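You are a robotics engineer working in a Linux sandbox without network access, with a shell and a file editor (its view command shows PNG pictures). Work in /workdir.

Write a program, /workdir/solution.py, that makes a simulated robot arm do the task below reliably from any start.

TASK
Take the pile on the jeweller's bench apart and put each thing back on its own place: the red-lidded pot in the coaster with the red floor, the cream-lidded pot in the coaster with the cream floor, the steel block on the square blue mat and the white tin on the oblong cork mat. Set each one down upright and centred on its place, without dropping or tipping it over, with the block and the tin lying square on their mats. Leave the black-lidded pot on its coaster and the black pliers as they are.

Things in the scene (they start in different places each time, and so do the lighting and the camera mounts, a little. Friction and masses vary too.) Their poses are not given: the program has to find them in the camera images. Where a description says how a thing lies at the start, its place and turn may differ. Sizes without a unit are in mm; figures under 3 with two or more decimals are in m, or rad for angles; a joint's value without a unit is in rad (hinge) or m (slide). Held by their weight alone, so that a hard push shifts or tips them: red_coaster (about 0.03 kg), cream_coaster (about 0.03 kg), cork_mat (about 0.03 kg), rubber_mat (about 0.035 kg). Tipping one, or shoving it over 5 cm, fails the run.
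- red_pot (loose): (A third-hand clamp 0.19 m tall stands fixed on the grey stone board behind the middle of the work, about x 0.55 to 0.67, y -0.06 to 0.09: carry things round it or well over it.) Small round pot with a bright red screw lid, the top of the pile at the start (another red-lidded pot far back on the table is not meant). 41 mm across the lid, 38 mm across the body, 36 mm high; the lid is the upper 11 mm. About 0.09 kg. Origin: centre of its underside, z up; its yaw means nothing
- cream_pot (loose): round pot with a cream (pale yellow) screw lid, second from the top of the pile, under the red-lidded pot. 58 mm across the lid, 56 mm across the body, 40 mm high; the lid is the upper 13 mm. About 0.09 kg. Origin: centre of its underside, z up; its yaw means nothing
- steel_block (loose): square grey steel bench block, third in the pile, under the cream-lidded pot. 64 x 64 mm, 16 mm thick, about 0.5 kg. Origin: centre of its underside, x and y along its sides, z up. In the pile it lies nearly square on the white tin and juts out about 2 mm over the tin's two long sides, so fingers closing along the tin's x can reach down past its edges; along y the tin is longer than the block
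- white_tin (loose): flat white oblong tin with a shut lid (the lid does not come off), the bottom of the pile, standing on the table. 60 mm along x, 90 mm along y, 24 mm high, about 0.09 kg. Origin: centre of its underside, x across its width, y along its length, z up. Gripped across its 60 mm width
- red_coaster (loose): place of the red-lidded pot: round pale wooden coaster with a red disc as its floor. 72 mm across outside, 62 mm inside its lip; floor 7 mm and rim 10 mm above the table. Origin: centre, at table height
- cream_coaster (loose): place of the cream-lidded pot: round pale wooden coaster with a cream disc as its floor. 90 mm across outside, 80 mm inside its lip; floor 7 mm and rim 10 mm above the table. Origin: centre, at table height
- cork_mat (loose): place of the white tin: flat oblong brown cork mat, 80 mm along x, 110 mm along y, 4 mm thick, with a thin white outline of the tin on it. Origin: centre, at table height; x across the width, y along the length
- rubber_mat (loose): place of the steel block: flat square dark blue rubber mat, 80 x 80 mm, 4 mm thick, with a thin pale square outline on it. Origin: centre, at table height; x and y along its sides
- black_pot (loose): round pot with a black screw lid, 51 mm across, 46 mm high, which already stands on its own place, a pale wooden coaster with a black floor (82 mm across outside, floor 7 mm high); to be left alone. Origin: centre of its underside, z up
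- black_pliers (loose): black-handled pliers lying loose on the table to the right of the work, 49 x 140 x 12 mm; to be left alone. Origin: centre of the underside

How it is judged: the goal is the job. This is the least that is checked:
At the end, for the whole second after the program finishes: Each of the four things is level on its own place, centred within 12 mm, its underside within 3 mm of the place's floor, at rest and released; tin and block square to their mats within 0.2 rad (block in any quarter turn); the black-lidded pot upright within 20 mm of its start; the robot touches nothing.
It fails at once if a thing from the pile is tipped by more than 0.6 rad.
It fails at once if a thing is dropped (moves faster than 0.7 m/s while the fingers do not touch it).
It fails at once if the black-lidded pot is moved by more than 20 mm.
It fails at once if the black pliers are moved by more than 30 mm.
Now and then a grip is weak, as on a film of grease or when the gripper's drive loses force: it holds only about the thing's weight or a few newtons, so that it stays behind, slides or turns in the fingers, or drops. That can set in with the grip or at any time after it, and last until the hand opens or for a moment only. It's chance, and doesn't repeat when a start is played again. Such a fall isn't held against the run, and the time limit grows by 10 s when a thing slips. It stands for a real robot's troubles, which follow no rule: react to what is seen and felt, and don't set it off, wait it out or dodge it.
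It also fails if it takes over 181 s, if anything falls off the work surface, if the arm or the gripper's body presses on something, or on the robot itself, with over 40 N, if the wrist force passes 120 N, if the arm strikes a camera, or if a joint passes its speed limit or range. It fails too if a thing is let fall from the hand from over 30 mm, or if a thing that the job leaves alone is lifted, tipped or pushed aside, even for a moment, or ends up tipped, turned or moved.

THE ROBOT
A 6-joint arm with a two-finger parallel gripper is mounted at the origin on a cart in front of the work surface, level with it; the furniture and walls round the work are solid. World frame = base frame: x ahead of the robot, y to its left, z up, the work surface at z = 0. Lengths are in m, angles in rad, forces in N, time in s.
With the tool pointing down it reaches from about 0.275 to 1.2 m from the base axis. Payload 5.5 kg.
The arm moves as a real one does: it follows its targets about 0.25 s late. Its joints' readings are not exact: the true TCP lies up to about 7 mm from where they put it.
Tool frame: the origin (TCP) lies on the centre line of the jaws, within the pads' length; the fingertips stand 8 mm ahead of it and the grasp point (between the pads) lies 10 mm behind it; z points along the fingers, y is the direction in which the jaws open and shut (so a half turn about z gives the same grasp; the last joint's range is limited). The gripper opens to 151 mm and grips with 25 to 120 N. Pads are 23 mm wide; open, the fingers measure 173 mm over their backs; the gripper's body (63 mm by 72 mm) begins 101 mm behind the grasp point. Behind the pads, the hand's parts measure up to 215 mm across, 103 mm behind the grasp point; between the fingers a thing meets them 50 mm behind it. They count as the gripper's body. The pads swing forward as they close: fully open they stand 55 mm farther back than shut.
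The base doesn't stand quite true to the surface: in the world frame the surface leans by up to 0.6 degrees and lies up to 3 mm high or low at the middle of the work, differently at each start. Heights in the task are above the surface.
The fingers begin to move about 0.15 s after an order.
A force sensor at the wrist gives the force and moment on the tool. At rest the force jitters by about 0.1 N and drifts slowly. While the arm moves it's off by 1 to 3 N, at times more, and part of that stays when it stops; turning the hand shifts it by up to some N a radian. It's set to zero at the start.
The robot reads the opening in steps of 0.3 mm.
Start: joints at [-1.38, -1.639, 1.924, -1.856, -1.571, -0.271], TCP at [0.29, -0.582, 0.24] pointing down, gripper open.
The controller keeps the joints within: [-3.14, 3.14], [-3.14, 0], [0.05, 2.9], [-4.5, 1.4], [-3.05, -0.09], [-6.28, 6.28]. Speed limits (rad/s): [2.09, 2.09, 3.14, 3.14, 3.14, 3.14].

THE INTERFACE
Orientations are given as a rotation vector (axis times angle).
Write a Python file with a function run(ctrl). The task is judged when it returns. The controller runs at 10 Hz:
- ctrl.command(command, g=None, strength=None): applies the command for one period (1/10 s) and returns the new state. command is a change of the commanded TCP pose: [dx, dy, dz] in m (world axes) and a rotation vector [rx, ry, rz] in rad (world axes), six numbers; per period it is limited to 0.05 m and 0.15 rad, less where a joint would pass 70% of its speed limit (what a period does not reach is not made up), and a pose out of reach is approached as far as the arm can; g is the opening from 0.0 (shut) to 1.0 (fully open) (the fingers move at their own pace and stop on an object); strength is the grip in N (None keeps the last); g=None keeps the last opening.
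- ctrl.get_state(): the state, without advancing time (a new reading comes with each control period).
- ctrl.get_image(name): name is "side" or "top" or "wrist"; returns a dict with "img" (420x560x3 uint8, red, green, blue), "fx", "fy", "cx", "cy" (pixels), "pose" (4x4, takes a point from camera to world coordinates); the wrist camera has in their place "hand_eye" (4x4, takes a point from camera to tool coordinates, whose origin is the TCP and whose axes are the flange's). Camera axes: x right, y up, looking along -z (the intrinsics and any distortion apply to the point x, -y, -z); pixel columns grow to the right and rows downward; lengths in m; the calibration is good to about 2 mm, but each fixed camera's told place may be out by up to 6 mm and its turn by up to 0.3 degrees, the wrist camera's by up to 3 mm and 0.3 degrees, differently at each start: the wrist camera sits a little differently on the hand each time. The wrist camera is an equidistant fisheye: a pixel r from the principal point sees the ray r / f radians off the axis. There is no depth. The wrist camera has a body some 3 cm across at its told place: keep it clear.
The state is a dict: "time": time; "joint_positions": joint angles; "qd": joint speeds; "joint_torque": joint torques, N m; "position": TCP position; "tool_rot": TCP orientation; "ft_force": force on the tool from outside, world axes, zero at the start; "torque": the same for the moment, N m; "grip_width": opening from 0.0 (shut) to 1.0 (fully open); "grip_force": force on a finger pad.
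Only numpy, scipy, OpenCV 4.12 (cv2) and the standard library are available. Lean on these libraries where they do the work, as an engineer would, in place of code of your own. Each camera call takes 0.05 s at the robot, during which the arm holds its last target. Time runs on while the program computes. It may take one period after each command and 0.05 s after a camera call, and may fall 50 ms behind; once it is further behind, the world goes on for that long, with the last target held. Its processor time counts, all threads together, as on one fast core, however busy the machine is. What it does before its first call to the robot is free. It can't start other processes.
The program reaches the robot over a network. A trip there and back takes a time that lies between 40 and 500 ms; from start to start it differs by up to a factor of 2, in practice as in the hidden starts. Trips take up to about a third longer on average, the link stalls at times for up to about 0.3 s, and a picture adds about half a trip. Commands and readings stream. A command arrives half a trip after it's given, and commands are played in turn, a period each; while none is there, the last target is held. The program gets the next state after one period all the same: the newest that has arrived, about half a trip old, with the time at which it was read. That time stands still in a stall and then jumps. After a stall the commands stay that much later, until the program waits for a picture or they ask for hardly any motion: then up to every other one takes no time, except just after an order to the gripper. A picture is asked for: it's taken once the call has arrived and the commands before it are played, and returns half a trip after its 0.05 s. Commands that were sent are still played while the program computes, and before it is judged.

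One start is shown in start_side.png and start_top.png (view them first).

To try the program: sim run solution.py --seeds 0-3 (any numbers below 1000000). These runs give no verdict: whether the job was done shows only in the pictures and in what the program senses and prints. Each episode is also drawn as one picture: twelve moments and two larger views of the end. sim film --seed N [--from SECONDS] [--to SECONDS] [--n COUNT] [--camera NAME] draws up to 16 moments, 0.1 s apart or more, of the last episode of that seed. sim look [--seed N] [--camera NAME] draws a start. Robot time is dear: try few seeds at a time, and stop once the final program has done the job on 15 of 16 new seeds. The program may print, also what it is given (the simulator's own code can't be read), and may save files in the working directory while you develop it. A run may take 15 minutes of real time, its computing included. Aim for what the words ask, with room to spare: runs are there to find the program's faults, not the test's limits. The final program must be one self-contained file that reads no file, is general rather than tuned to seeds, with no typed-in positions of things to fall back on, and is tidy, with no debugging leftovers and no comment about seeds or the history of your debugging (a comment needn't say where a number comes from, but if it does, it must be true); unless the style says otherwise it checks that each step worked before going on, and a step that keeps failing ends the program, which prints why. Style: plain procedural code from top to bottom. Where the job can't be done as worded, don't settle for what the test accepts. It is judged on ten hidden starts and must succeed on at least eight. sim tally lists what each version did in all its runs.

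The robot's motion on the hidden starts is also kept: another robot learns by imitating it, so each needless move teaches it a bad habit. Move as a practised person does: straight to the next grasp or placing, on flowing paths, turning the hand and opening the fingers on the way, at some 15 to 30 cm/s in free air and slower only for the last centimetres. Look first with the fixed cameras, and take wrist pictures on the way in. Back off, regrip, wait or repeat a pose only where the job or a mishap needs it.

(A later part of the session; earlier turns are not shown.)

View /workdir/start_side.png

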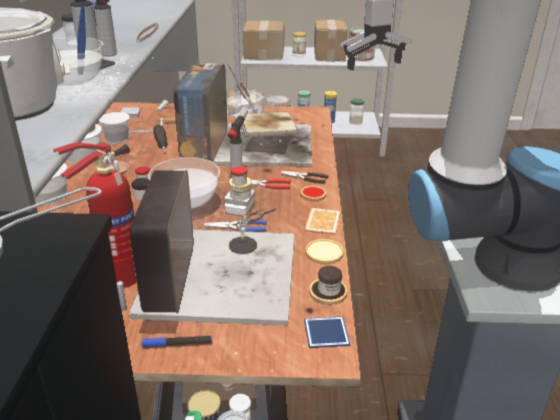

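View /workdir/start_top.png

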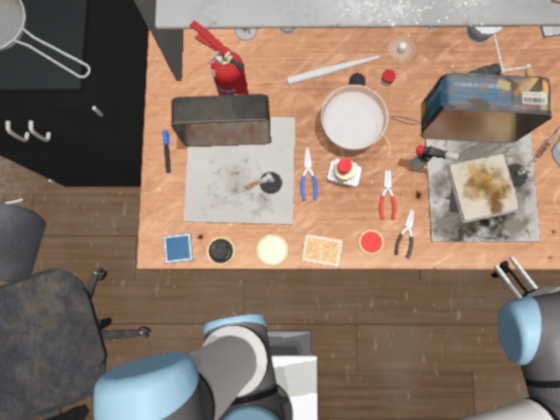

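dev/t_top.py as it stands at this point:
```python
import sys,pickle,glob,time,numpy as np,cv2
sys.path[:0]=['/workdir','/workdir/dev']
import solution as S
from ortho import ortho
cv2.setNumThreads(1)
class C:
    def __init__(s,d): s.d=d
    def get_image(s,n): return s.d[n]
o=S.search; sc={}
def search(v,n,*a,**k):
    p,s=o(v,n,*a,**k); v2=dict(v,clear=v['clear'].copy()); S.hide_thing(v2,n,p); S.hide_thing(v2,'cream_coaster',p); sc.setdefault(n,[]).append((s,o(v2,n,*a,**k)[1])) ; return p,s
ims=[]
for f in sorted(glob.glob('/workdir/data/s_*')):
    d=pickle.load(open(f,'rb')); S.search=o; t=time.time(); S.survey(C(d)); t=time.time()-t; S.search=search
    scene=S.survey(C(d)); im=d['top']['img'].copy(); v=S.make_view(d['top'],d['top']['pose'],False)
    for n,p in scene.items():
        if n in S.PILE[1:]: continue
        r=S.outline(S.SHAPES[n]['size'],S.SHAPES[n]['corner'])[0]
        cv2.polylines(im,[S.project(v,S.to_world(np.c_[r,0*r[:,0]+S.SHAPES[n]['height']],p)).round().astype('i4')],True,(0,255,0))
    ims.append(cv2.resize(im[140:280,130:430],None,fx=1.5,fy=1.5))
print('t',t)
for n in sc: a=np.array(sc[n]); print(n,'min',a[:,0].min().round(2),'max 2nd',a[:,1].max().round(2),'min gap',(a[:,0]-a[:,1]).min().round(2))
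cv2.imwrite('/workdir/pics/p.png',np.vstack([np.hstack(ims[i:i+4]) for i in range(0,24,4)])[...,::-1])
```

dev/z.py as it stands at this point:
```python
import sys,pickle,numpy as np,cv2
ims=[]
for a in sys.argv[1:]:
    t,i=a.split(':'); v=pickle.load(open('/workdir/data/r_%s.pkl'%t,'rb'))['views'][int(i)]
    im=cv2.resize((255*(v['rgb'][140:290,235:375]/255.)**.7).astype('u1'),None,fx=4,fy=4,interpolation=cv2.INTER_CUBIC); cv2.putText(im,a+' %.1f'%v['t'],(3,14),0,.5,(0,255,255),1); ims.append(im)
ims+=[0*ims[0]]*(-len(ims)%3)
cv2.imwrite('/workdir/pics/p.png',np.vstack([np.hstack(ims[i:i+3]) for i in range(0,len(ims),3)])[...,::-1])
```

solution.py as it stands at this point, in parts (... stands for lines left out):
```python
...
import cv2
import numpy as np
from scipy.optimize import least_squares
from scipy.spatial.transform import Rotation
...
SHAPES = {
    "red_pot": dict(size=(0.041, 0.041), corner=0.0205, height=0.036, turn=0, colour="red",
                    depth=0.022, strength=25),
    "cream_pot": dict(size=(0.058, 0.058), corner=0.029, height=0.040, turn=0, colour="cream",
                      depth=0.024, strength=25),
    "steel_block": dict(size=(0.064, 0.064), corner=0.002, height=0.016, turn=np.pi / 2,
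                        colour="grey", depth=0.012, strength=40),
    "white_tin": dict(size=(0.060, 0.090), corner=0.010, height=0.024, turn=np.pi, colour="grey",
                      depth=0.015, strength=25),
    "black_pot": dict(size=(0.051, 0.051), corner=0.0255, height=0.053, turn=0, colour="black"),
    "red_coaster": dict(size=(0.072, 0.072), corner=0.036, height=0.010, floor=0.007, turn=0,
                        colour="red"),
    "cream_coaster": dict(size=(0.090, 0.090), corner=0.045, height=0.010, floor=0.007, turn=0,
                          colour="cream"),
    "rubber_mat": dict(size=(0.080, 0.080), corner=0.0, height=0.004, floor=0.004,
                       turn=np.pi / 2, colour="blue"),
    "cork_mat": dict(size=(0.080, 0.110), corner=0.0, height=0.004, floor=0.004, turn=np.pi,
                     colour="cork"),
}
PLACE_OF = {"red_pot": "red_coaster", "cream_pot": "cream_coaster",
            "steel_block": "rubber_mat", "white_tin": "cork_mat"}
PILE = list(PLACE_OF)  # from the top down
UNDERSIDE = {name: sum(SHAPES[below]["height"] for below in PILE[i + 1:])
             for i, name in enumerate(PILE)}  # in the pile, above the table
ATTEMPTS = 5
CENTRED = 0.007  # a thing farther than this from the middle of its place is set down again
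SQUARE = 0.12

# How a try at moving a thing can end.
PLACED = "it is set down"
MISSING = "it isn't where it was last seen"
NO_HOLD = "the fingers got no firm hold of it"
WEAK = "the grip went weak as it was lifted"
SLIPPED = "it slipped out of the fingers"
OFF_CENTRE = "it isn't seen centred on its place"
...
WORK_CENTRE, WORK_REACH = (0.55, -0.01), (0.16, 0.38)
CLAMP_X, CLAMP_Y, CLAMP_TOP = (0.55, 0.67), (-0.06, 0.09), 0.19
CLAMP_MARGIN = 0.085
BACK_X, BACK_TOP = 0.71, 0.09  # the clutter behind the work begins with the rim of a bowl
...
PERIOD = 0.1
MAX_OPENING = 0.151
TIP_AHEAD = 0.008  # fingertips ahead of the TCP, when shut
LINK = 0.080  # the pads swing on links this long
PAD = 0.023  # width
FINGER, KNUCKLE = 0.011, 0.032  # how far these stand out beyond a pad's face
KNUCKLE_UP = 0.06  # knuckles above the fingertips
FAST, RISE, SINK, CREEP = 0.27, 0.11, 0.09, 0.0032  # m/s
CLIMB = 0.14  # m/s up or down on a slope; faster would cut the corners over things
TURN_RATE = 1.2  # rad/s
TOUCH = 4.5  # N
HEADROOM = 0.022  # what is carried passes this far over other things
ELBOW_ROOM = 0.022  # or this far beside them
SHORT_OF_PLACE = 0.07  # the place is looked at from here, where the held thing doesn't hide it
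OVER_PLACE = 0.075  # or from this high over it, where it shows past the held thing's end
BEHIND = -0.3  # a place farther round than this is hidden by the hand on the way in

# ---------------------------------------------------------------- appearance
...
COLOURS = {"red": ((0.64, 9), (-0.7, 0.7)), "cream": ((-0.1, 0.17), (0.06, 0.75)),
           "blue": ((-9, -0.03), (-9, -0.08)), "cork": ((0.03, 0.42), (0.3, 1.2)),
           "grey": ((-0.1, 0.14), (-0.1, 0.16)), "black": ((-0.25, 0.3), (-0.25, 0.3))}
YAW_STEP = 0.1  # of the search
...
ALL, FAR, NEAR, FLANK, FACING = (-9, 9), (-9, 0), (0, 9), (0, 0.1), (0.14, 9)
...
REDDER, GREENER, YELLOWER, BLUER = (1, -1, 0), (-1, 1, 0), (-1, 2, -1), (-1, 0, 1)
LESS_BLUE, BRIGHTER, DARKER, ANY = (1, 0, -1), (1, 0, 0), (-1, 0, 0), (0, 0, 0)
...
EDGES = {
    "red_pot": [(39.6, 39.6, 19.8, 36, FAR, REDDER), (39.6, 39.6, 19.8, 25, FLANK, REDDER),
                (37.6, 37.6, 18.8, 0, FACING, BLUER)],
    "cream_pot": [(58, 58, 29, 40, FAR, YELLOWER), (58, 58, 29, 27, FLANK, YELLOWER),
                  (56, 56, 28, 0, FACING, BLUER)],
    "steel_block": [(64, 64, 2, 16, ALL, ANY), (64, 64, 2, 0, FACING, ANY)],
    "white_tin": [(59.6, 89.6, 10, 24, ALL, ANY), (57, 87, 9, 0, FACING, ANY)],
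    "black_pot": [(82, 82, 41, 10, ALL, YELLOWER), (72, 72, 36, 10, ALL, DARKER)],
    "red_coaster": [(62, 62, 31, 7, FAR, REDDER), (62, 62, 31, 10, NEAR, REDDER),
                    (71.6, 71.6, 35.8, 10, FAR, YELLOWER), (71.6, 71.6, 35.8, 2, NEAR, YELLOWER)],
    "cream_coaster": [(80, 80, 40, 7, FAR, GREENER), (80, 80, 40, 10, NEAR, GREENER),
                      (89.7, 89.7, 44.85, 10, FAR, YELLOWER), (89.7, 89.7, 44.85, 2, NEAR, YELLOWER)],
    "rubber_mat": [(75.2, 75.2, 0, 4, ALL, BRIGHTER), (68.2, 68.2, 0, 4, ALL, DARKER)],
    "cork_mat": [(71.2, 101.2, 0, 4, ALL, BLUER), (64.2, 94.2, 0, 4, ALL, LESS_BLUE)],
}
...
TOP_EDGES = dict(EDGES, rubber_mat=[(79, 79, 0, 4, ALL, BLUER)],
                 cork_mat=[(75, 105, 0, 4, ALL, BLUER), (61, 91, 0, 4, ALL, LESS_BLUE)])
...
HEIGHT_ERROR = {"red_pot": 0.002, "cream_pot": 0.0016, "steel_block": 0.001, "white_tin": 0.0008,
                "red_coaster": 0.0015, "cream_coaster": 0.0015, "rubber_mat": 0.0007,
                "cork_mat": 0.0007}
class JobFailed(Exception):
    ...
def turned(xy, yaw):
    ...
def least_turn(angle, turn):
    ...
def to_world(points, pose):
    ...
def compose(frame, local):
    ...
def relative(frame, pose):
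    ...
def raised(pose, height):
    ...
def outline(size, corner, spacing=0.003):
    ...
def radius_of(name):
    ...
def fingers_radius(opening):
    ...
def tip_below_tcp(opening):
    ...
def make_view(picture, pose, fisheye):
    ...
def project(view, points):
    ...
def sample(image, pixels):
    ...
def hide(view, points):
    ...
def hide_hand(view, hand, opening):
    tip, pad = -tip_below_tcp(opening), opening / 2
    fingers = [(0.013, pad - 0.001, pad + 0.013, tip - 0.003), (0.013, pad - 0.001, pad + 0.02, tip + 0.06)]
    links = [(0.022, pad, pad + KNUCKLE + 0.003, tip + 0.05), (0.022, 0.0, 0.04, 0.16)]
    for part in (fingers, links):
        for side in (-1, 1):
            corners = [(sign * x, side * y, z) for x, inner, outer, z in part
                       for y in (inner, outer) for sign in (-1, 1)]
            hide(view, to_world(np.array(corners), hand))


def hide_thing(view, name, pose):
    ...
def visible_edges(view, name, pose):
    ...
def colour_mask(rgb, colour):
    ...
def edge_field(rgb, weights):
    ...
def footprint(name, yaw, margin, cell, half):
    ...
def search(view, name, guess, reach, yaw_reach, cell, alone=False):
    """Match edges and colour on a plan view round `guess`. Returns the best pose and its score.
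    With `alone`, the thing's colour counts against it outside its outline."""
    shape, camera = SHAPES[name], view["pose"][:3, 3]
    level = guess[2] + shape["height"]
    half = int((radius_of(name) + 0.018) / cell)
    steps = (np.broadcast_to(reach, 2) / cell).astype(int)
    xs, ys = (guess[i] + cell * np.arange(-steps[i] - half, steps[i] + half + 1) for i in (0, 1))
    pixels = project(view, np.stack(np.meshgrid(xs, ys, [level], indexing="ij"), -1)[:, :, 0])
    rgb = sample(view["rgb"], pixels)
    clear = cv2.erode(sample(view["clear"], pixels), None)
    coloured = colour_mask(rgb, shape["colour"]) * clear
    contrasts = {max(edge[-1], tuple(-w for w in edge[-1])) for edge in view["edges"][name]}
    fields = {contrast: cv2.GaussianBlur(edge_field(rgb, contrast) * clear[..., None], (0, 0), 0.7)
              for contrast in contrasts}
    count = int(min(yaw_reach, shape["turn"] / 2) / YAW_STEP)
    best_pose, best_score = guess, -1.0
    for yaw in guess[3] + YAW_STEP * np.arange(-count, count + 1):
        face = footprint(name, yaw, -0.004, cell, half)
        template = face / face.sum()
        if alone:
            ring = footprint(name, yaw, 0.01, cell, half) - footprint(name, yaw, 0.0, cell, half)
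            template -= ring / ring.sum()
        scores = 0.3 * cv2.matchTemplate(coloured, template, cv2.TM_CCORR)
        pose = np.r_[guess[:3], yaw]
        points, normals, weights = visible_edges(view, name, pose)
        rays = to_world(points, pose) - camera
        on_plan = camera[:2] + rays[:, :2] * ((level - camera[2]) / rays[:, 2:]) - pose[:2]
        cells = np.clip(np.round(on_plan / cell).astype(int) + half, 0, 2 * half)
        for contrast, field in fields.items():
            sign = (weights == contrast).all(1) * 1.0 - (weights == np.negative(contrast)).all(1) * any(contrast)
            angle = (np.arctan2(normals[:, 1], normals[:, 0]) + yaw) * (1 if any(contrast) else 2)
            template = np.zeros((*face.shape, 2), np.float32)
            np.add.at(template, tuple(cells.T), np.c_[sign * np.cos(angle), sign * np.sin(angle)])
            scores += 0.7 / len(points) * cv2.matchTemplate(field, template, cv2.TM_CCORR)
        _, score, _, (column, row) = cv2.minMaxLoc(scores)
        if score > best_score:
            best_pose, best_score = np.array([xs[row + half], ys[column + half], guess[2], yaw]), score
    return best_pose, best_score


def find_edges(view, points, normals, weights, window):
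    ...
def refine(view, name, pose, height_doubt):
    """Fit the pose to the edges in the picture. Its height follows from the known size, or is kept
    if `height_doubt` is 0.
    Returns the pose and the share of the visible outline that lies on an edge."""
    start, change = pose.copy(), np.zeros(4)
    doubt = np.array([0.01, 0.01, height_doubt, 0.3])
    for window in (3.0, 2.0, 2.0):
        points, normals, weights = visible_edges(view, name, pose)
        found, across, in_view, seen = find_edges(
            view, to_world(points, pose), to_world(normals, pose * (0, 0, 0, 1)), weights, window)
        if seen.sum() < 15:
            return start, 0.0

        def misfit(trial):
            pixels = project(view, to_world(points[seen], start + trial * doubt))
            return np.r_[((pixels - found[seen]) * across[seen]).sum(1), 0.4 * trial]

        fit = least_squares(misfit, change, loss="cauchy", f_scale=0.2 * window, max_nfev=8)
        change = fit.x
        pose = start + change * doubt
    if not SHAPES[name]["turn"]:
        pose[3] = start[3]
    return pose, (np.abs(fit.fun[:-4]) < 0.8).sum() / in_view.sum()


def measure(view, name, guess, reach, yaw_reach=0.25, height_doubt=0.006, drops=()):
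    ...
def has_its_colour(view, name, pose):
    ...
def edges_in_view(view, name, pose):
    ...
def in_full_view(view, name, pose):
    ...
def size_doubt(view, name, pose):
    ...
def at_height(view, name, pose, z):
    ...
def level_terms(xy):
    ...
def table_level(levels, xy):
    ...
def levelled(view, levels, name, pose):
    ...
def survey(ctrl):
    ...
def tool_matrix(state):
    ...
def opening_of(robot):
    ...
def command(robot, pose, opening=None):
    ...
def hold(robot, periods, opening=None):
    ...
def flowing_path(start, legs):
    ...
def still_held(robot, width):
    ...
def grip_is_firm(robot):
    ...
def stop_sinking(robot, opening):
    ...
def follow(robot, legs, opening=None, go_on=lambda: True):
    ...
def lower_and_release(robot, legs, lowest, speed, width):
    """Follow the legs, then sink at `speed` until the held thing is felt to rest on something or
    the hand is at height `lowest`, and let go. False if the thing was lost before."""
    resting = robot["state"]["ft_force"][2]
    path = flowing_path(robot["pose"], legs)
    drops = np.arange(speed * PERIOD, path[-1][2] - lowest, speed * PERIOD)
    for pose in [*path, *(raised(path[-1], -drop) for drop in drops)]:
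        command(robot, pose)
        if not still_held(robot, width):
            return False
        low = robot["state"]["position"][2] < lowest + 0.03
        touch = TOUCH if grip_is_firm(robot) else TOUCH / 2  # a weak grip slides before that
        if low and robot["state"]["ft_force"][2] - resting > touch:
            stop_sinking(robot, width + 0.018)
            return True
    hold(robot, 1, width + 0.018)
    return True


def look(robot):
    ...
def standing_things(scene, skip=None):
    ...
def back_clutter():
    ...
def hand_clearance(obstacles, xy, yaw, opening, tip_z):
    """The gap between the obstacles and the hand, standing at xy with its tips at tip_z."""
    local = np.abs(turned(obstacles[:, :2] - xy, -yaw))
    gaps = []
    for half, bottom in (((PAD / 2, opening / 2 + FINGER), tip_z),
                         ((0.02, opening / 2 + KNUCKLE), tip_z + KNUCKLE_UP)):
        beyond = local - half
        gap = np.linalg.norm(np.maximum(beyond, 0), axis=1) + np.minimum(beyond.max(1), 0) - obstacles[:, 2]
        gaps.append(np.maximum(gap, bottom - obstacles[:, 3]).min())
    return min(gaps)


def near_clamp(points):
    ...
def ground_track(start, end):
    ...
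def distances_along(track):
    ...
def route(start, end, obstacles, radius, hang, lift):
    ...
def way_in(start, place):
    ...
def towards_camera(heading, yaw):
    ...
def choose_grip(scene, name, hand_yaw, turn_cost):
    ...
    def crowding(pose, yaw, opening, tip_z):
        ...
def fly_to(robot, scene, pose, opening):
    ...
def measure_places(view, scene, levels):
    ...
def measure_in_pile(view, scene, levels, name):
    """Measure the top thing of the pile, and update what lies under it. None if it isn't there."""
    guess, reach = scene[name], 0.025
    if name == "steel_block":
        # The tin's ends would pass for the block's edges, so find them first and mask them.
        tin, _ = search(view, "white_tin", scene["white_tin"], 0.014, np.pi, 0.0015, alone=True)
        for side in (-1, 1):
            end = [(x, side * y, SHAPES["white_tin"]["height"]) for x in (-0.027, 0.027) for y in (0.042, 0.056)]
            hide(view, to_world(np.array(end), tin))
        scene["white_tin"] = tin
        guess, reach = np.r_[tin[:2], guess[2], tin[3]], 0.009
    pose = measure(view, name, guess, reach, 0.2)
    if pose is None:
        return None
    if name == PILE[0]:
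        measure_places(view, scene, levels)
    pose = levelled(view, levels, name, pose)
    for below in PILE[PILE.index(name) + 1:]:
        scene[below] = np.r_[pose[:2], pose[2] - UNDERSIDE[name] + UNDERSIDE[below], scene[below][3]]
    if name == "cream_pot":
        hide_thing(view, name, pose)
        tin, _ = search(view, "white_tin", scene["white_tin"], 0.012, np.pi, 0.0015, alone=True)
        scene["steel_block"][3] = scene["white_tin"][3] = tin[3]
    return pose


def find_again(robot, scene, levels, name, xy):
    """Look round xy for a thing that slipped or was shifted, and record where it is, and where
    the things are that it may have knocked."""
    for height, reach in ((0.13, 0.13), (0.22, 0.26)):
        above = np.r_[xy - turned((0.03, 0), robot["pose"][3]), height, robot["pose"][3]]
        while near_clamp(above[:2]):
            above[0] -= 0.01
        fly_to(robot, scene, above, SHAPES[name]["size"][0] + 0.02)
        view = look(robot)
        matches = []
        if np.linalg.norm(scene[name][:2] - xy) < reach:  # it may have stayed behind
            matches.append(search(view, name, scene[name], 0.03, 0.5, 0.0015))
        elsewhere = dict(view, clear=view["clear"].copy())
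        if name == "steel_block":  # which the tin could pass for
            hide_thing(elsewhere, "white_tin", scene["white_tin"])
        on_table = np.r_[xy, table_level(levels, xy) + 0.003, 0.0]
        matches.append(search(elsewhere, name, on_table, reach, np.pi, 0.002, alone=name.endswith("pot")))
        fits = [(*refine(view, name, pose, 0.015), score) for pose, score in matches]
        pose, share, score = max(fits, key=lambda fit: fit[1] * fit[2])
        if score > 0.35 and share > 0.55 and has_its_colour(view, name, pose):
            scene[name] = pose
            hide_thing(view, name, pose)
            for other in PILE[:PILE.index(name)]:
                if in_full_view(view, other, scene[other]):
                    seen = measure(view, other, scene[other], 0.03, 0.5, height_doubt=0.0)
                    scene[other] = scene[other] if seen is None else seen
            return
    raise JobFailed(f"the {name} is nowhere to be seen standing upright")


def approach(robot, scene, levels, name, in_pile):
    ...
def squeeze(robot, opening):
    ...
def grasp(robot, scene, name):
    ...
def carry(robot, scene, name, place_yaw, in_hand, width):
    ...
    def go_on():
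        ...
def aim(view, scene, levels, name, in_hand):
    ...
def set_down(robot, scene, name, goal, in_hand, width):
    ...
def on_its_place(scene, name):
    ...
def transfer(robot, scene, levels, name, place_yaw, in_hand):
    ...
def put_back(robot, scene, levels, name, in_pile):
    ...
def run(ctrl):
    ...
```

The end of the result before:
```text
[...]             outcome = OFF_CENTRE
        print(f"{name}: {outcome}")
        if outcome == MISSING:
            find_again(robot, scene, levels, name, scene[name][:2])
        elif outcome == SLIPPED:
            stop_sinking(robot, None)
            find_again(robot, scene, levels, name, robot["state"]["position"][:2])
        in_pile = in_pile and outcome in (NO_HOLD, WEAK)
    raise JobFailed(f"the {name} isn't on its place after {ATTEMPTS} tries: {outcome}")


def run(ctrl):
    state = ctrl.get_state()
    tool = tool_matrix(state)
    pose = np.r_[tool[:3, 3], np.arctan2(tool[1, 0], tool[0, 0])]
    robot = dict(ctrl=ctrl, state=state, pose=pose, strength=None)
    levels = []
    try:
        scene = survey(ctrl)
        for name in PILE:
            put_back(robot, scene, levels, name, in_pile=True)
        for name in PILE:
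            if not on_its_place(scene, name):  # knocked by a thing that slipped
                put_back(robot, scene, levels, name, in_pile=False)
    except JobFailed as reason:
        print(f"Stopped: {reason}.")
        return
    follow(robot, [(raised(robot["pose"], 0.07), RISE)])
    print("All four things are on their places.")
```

```bash
cd /workdir; python3 - <<'E'
s=open('solution.py').read()
def rep(a,b):
    global s
    assert s.count(a)==1,(a,s.count(a)); s=s.replace(a,b)
rep("TOUCH = 4.5  # N\n","TOUCH, BUMP = 4.5, 10.0  # N felt as contact when creeping, and when moving faster\n")
rep("    for pose in [*path, *(raised(path[-1], -drop) for drop in drops)]:","    for i, pose in enumerate([*path, *(raised(path[-1], -drop) for drop in drops)]):")
rep('''- resting > touch:''','''- resting > (BUMP if i < len(path) else touch):''')
rep('''    tip, pad = -tip_below_tcp(opening), opening / 2
    fingers = [(0.013, pad - 0.001, pad + 0.013, tip - 0.003), (0.013, pad - 0.001, pad + 0.02, tip + 0.06)]
''','''    """Mask the fingers and their links, each spanned by two cross-sections:
    half the thickness, inner and outer distance from the centre line, height."""
    tip, pad = -tip_below_tcp(opening), opening / 2
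    fingers = [(0.013, pad - 0.001, pad + 0.013, tip - 0.003),
               (0.013, pad - 0.001, pad + 0.02, tip + 0.06)]
''')
rep('''            sign = (weights == contrast).all(1) * 1.0 - (weights == np.negative(contrast)).all(1) * any(contrast)
''','''            same, reverse = (weights == contrast).all(1), (-weights == contrast).all(1)
            sign = np.select([same, reverse], [1.0, -1.0])
''')
rep('''        gap = np.linalg.norm(np.maximum(beyond, 0), axis=1) + np.minimum(beyond.max(1), 0) - obstacles[:, 2]
        gaps.append(np.maximum(gap, bottom''','''        distance = np.linalg.norm(np.maximum(beyond, 0), axis=1) + np.minimum(beyond.max(1), 0)
        gaps.append(np.maximum(distance - obstacles[:, 2], bottom''')
rep('''        for side in (-1, 1):
            end = [(x, side * y, SHAPES["white_tin"]["height"]) for x in (-0.027, 0.027) for y in (0.042, 0.056)]
''','''        lid = SHAPES["white_tin"]["height"]
        for side in (-1, 1):
            end = [(x, side * y, lid) for x in (-0.027, 0.027) for y in (0.042, 0.056)]
''')
rep('''        matches.append(search(elsewhere, name, on_table, reach, np.pi, 0.002, alone=name.endswith("pot")))
''','''        is_pot = not SHAPES[name]["turn"]  # whose coaster has the same colour, but is wider
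        matches.append(search(elsewhere, name, on_table, reach, np.pi, 0.002, alone=is_pot))
''')
rep('''    if `height_doubt` is 0.
    Returns the pose and the share of the visible outline that lies on an edge."""''','''    if `height_doubt` is 0. Returns the pose and the share of the visible outline that fits."""''')
rep("SQUARE = 0.12\n","SQUARE = 0.12  # and so is one turned by more than this\n")
open('solution.py','w').write(s)
E
python3 dev/t_top.py | tail -6; sim run solution.py --seeds 100-107
```

```text
red_coaster min 0.51 max 2nd 0.29 min gap 0.25
red_pot min 0.71 max 2nd 0.4 min gap 0.36
rubber_mat min 0.83 max 2nd 0.46 min gap 0.39
black_pot min 0.55 max 2nd 0.25 min gap 0.36
cream_coaster min 0.65 max 2nd 0.33 min gap 0.37
cork_mat min 0.45 max 2nd 0.25 min gap 0.21
seed 100: ran (44.98 s, 1.49 s of it while the program computed)
  peaks (forces smoothed over 0.04 s; joint_speed as a share of its limit): {'wrist_N': 41.67, 'joint_speed': 0.39}
  printed:
    All four things are on their places.
seed 101: ran (51.32 s, 1.37 s of it while the program computed)
  peaks (forces smoothed over 0.04 s; joint_speed as a share of its limit): {'wrist_N': 24.35, 'joint_speed': 0.32}
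  printed:
    All four things are on their places.
seed 102: ran (46.69 s, 1.43 s of it while the program computed)
  peaks (forces smoothed over 0.04 s; joint_speed as a share of its limit): {'wrist_N': 36.65, 'joint_speed': 0.31}
  printed:
    All four things are on their places.
seed 103: ran (48.77 s, 1.43 s of it while the program computed)
  peaks (forces smoothed over 0.04 s; joint_speed as a share of its limit): {'wrist_N': 51.32, 'joint_speed': 0.3}
  printed:
    All four things are on their places.
seed 104: ran (55.68 s, 1.6 s of it while the program computed)
  peaks (forces smoothed over 0.04 s; joint_speed as a share of its limit): {'wrist_N': 40.88, 'joint_speed': 0.32}
  printed:
    steel_block: it slipped out of the fingers
    All four things are on their places.
seed 105: ran (45.38 s, 1.5 s of it while the program computed)
  peaks (forces smoothed over 0.04 s; joint_speed as a share of its limit): {'wrist_N': 19.48, 'joint_speed': 0.42}
  printed:
    All four things are on their places.
seed 106: ran (46.28 s, 1.43 s of it while the program computed)
  peaks (forces smoothed over 0.04 s; joint_speed as a share of its limit): {'wrist_N': 22.86, 'joint_speed': 0.45}
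  printed:
    All four things are on their places.
seed 107: ran (46.33 s, 1.43 s of it while the program computed)
  peaks (forces smoothed over 0.04 s; joint_speed as a share of its limit): {'wrist_N': 33.37, 'joint_speed': 0.43}
  printed:
    All four things are on their places.
seed 100 drawn, picture: /workdir/pics/film_58_100.png
seed 101 drawn, picture: /workdir/pics/film_58_101.png
seed 102 drawn, picture: /workdir/pics/film_58_102.png
seed 103 drawn, picture: /workdir/pics/film_58_103.png
seed 104 drawn, picture: /workdir/pics/film_58_104.png
seed 105 drawn, picture: /workdir/pics/film_58_105.png
seed 106 drawn, picture: /workdir/pics/film_58_106.png
seed 107 drawn, picture: /workdir/pics/film_58_107.png
8 run
```

```bash
cd /workdir; cat > dev/ends.py <<'E'
import sys,cv2,numpy as np
ims=[]
for f in sys.argv[1:]:
    im=cv2.imread(f); c=cv2.resize(im[675+160:675+310,600+130:600+470],None,fx=2.5,fy=2.5,interpolation=cv2.INTER_CUBIC); w=cv2.resize(im[675:675+300,150:450],(375,375))
    c=np.hstack([c[:,:],w])[:,:]; cv2.putText(c,f[-7:-4],(5,20),0,.7,(0,255,255),2); ims.append(cv2.resize(c,None,fx=.8,fy=.8,interpolation=cv2.INTER_AREA))
cv2.imwrite('/workdir/pics/p.png',np.vstack([np.hstack(ims[i:i+2]) for i in range(0,len(ims),2)]))
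E
python3 dev/ends.py pics/film_58_10?.png
```

View /workdir/pics/p.png

View /workdir/pics/film_58_104.png

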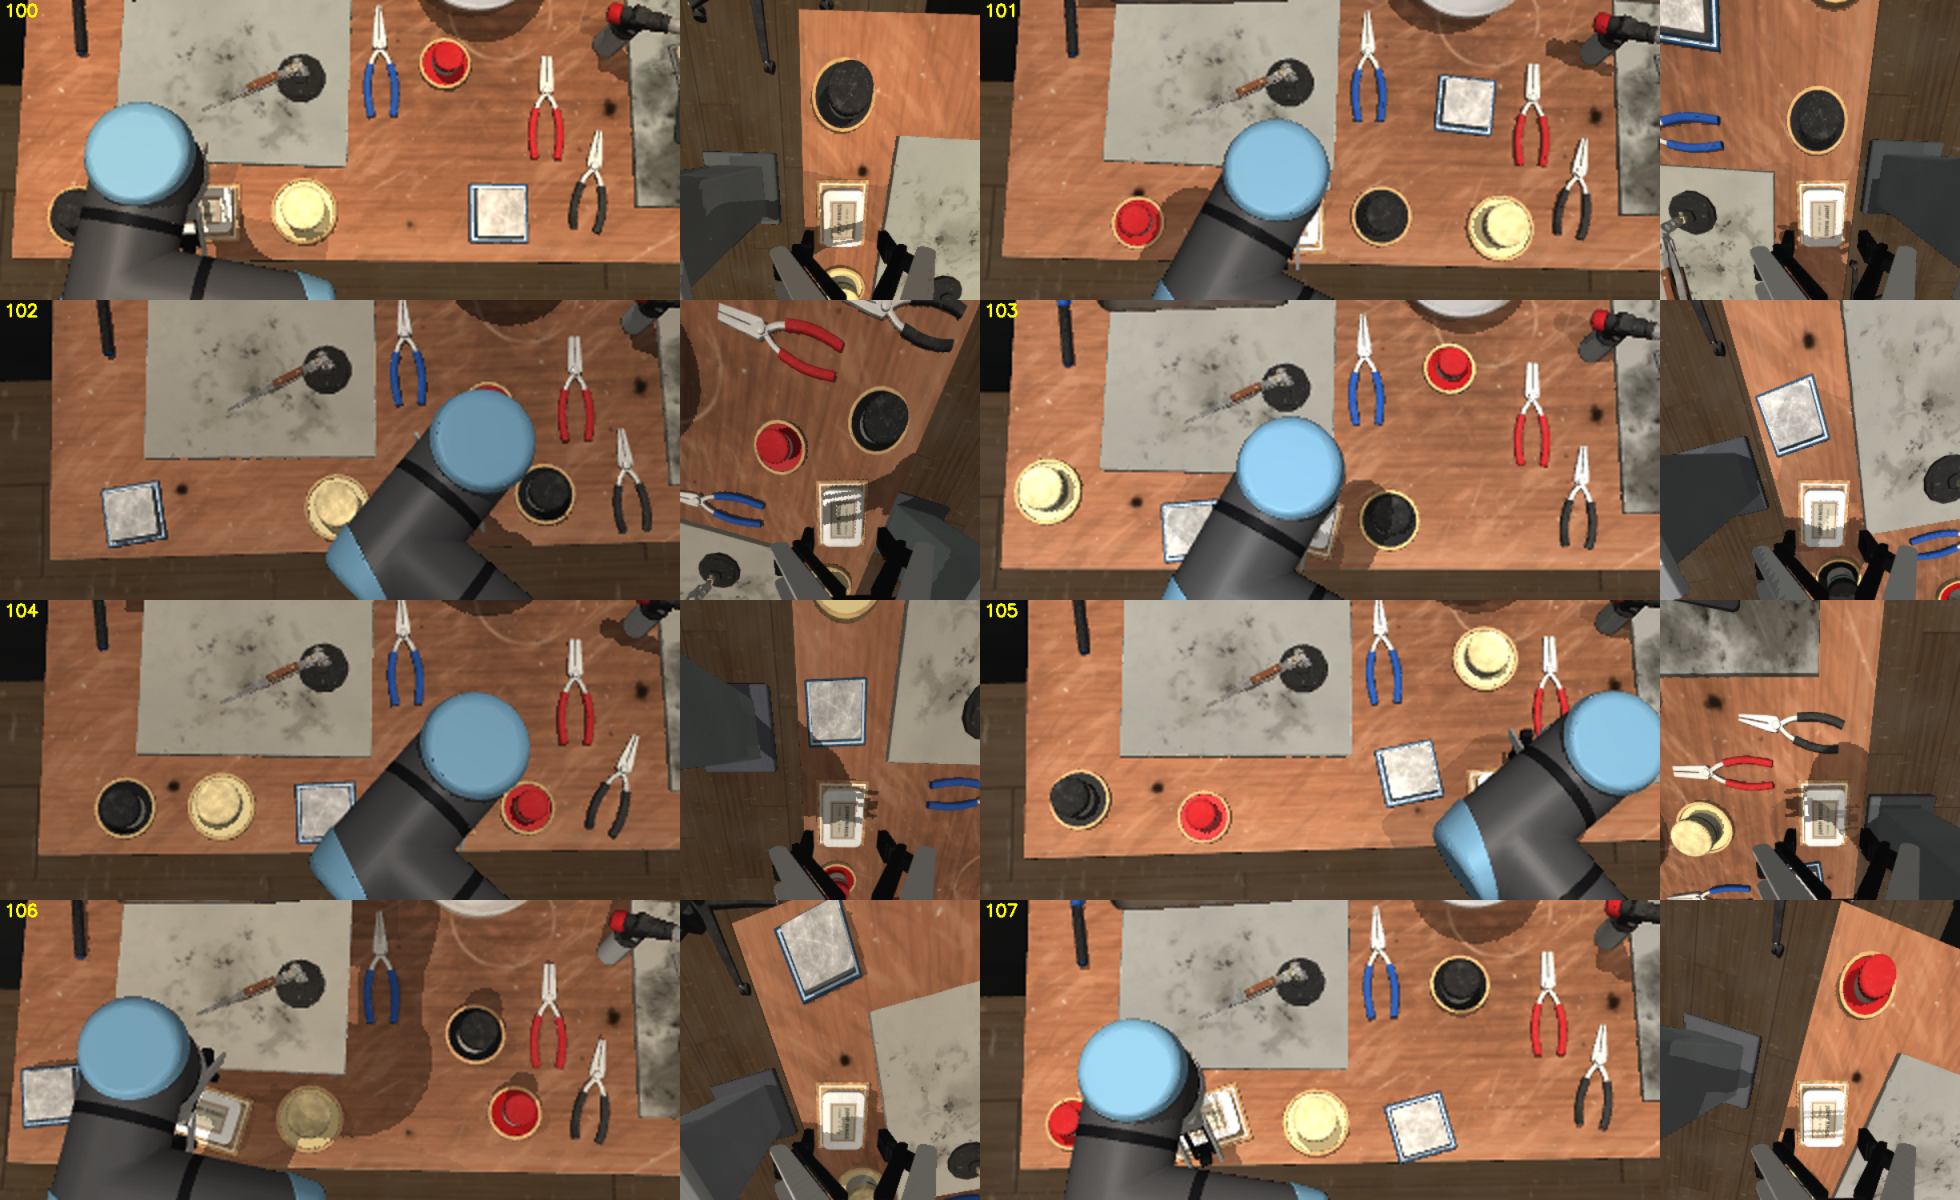

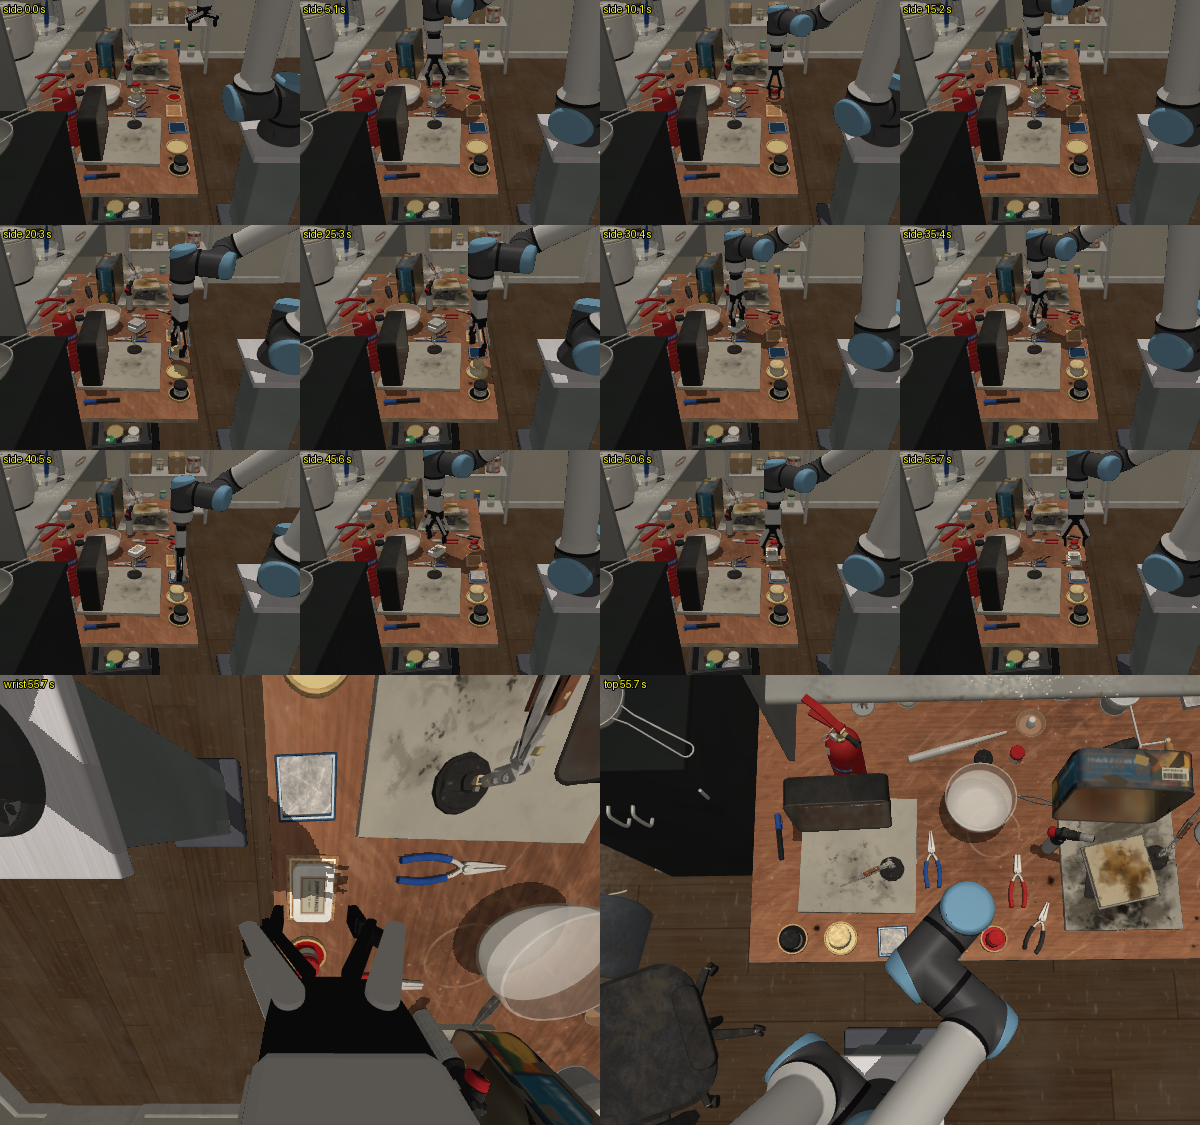

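```bash
cd /workdir; sim run solution.py --seeds 108-115 | tee /tmp/o | grep -v drawn; python3 dev/ends.py $(grep -o '/workdir/pics/film.*png' /tmp/o)
```

View /workdir/pics/p.png

```text
seed 108: ran (43.92 s, 1.43 s of it while the program computed)
  peaks (forces smoothed over 0.04 s; joint_speed as a share of its limit): {'wrist_N': 33.87, 'joint_speed': 0.43}
  printed:
    All four things are on their places.
seed 109: ran (48.75 s, 1.53 s of it while the program computed)
  peaks (forces smoothed over 0.04 s; joint_speed as a share of its limit): {'wrist_N': 36.82, 'joint_speed': 0.38}
  printed:
    red_pot: the grip went weak as it was lifted
    All four things are on their places.
seed 110: ran (47.65 s, 1.36 s of it while the program computed)
  peaks (forces smoothed over 0.04 s; joint_speed as a share of its limit): {'wrist_N': 42.33, 'joint_speed': 0.32}
  printed:
    All four things are on their places.
seed 111: ran (46.43 s, 1.44 s of it while the program computed)
  peaks (forces smoothed over 0.04 s; joint_speed as a share of its limit): {'wrist_N': 21.31, 'joint_speed': 0.43}
  printed:
    All four things are on their places.
seed 112: ran (48.23 s, 1.47 s of it while the program computed)
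  peaks (forces smoothed over 0.04 s; joint_speed as a share of its limit): {'wrist_N': 22.16, 'joint_speed': 0.45}
  printed:
    All four things are on their places.
seed 113: ran (49.41 s, 1.47 s of it while the program computed)
  peaks (forces smoothed over 0.04 s; joint_speed as a share of its limit): {'wrist_N': 26.14, 'joint_speed': 0.5}
  printed:
    All four things are on their places.
seed 114: ran (43.33 s, 1.48 s of it while the program computed)
  peaks (forces smoothed over 0.04 s; joint_speed as a share of its limit): {'wrist_N': 17.95, 'joint_speed': 0.48}
  printed:
    All four things are on their places.
seed 115: ran (47.32 s, 1.4 s of it while the program computed)
  peaks (forces smoothed over 0.04 s; joint_speed as a share of its limit): {'wrist_N': 36.07, 'joint_speed': 0.31}
  printed:
    All four things are on their places.
8 run
```

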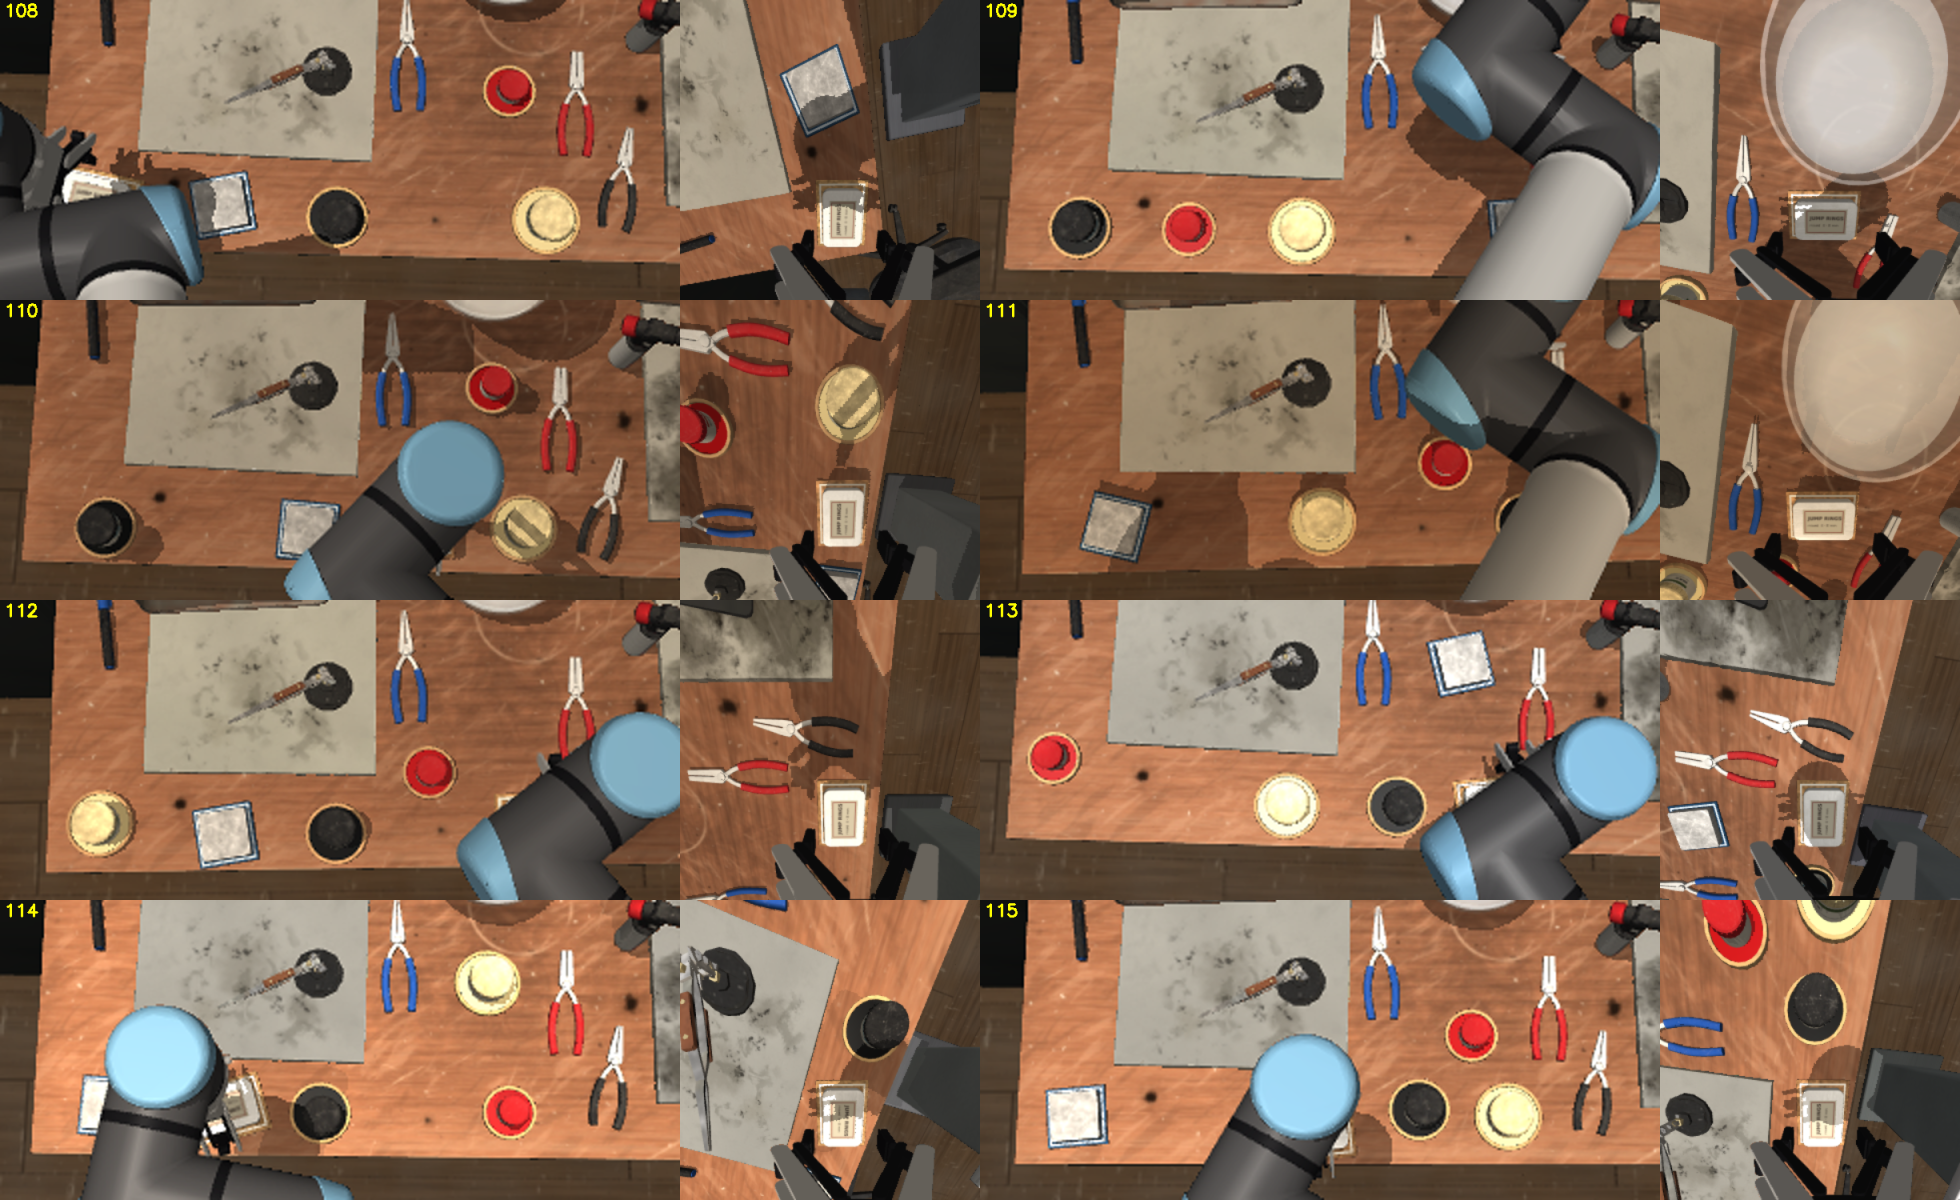

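```bash
cd /workdir; sim tally | tail -25; grep -nE "open\(|pickle|seed" solution.py
```

```text
version 1, dev/grab.py: 24 runs, on seeds 0-23; peak wrist force 0 N, highest fall 0 mm, largest shift of a thing to be left alone 0 mm
version 2, dev/probe.py: 1 runs, on seeds 0; peak wrist force 120 N, highest fall 19 mm, largest shift of a thing to be left alone 0 mm
version 3, dev/probe.py: 1 runs, on seeds 1; peak wrist force 120 N, highest fall 0 mm, largest shift of a thing to be left alone 0 mm
version 4, dev/dbg.py: 1 runs, on seeds 1; peak wrist force 74 N, highest fall 0 mm, largest shift of a thing to be left alone 0 mm
version 5, dev/dbg.py: 4 runs, on seeds 0,2-4; peak wrist force 87 N, highest fall 0 mm, largest shift of a thing to be left alone 0 mm
version 6, dev/dbg.py: 4 runs, on seeds 0,5-7; peak wrist force 20 N, highest fall 0 mm, largest shift of a thing to be left alone 0 mm
version 7, dev/dbg.py: 5 runs, on seeds 0,5-8; peak wrist force 70 N, highest fall 0 mm, largest shift of a thing to be left alone 0 mm
version 8, dev/dbg.py: 7 runs, on seeds 5,9-14; peak wrist force 120 N, highest fall 0 mm, largest shift of a thing to be left alone 0 mm
version 9, dev/dbg.py: 3 runs, on seeds 11,15-16; peak wrist force 54 N, highest fall 8 mm, largest shift of a thing to be left alone 0 mm
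version 10, solution.py as it stands: 16 runs, on seeds 100-115; peak wrist force 51 N, highest fall 0 mm, largest shift of a thing to be left alone 0 mm
```

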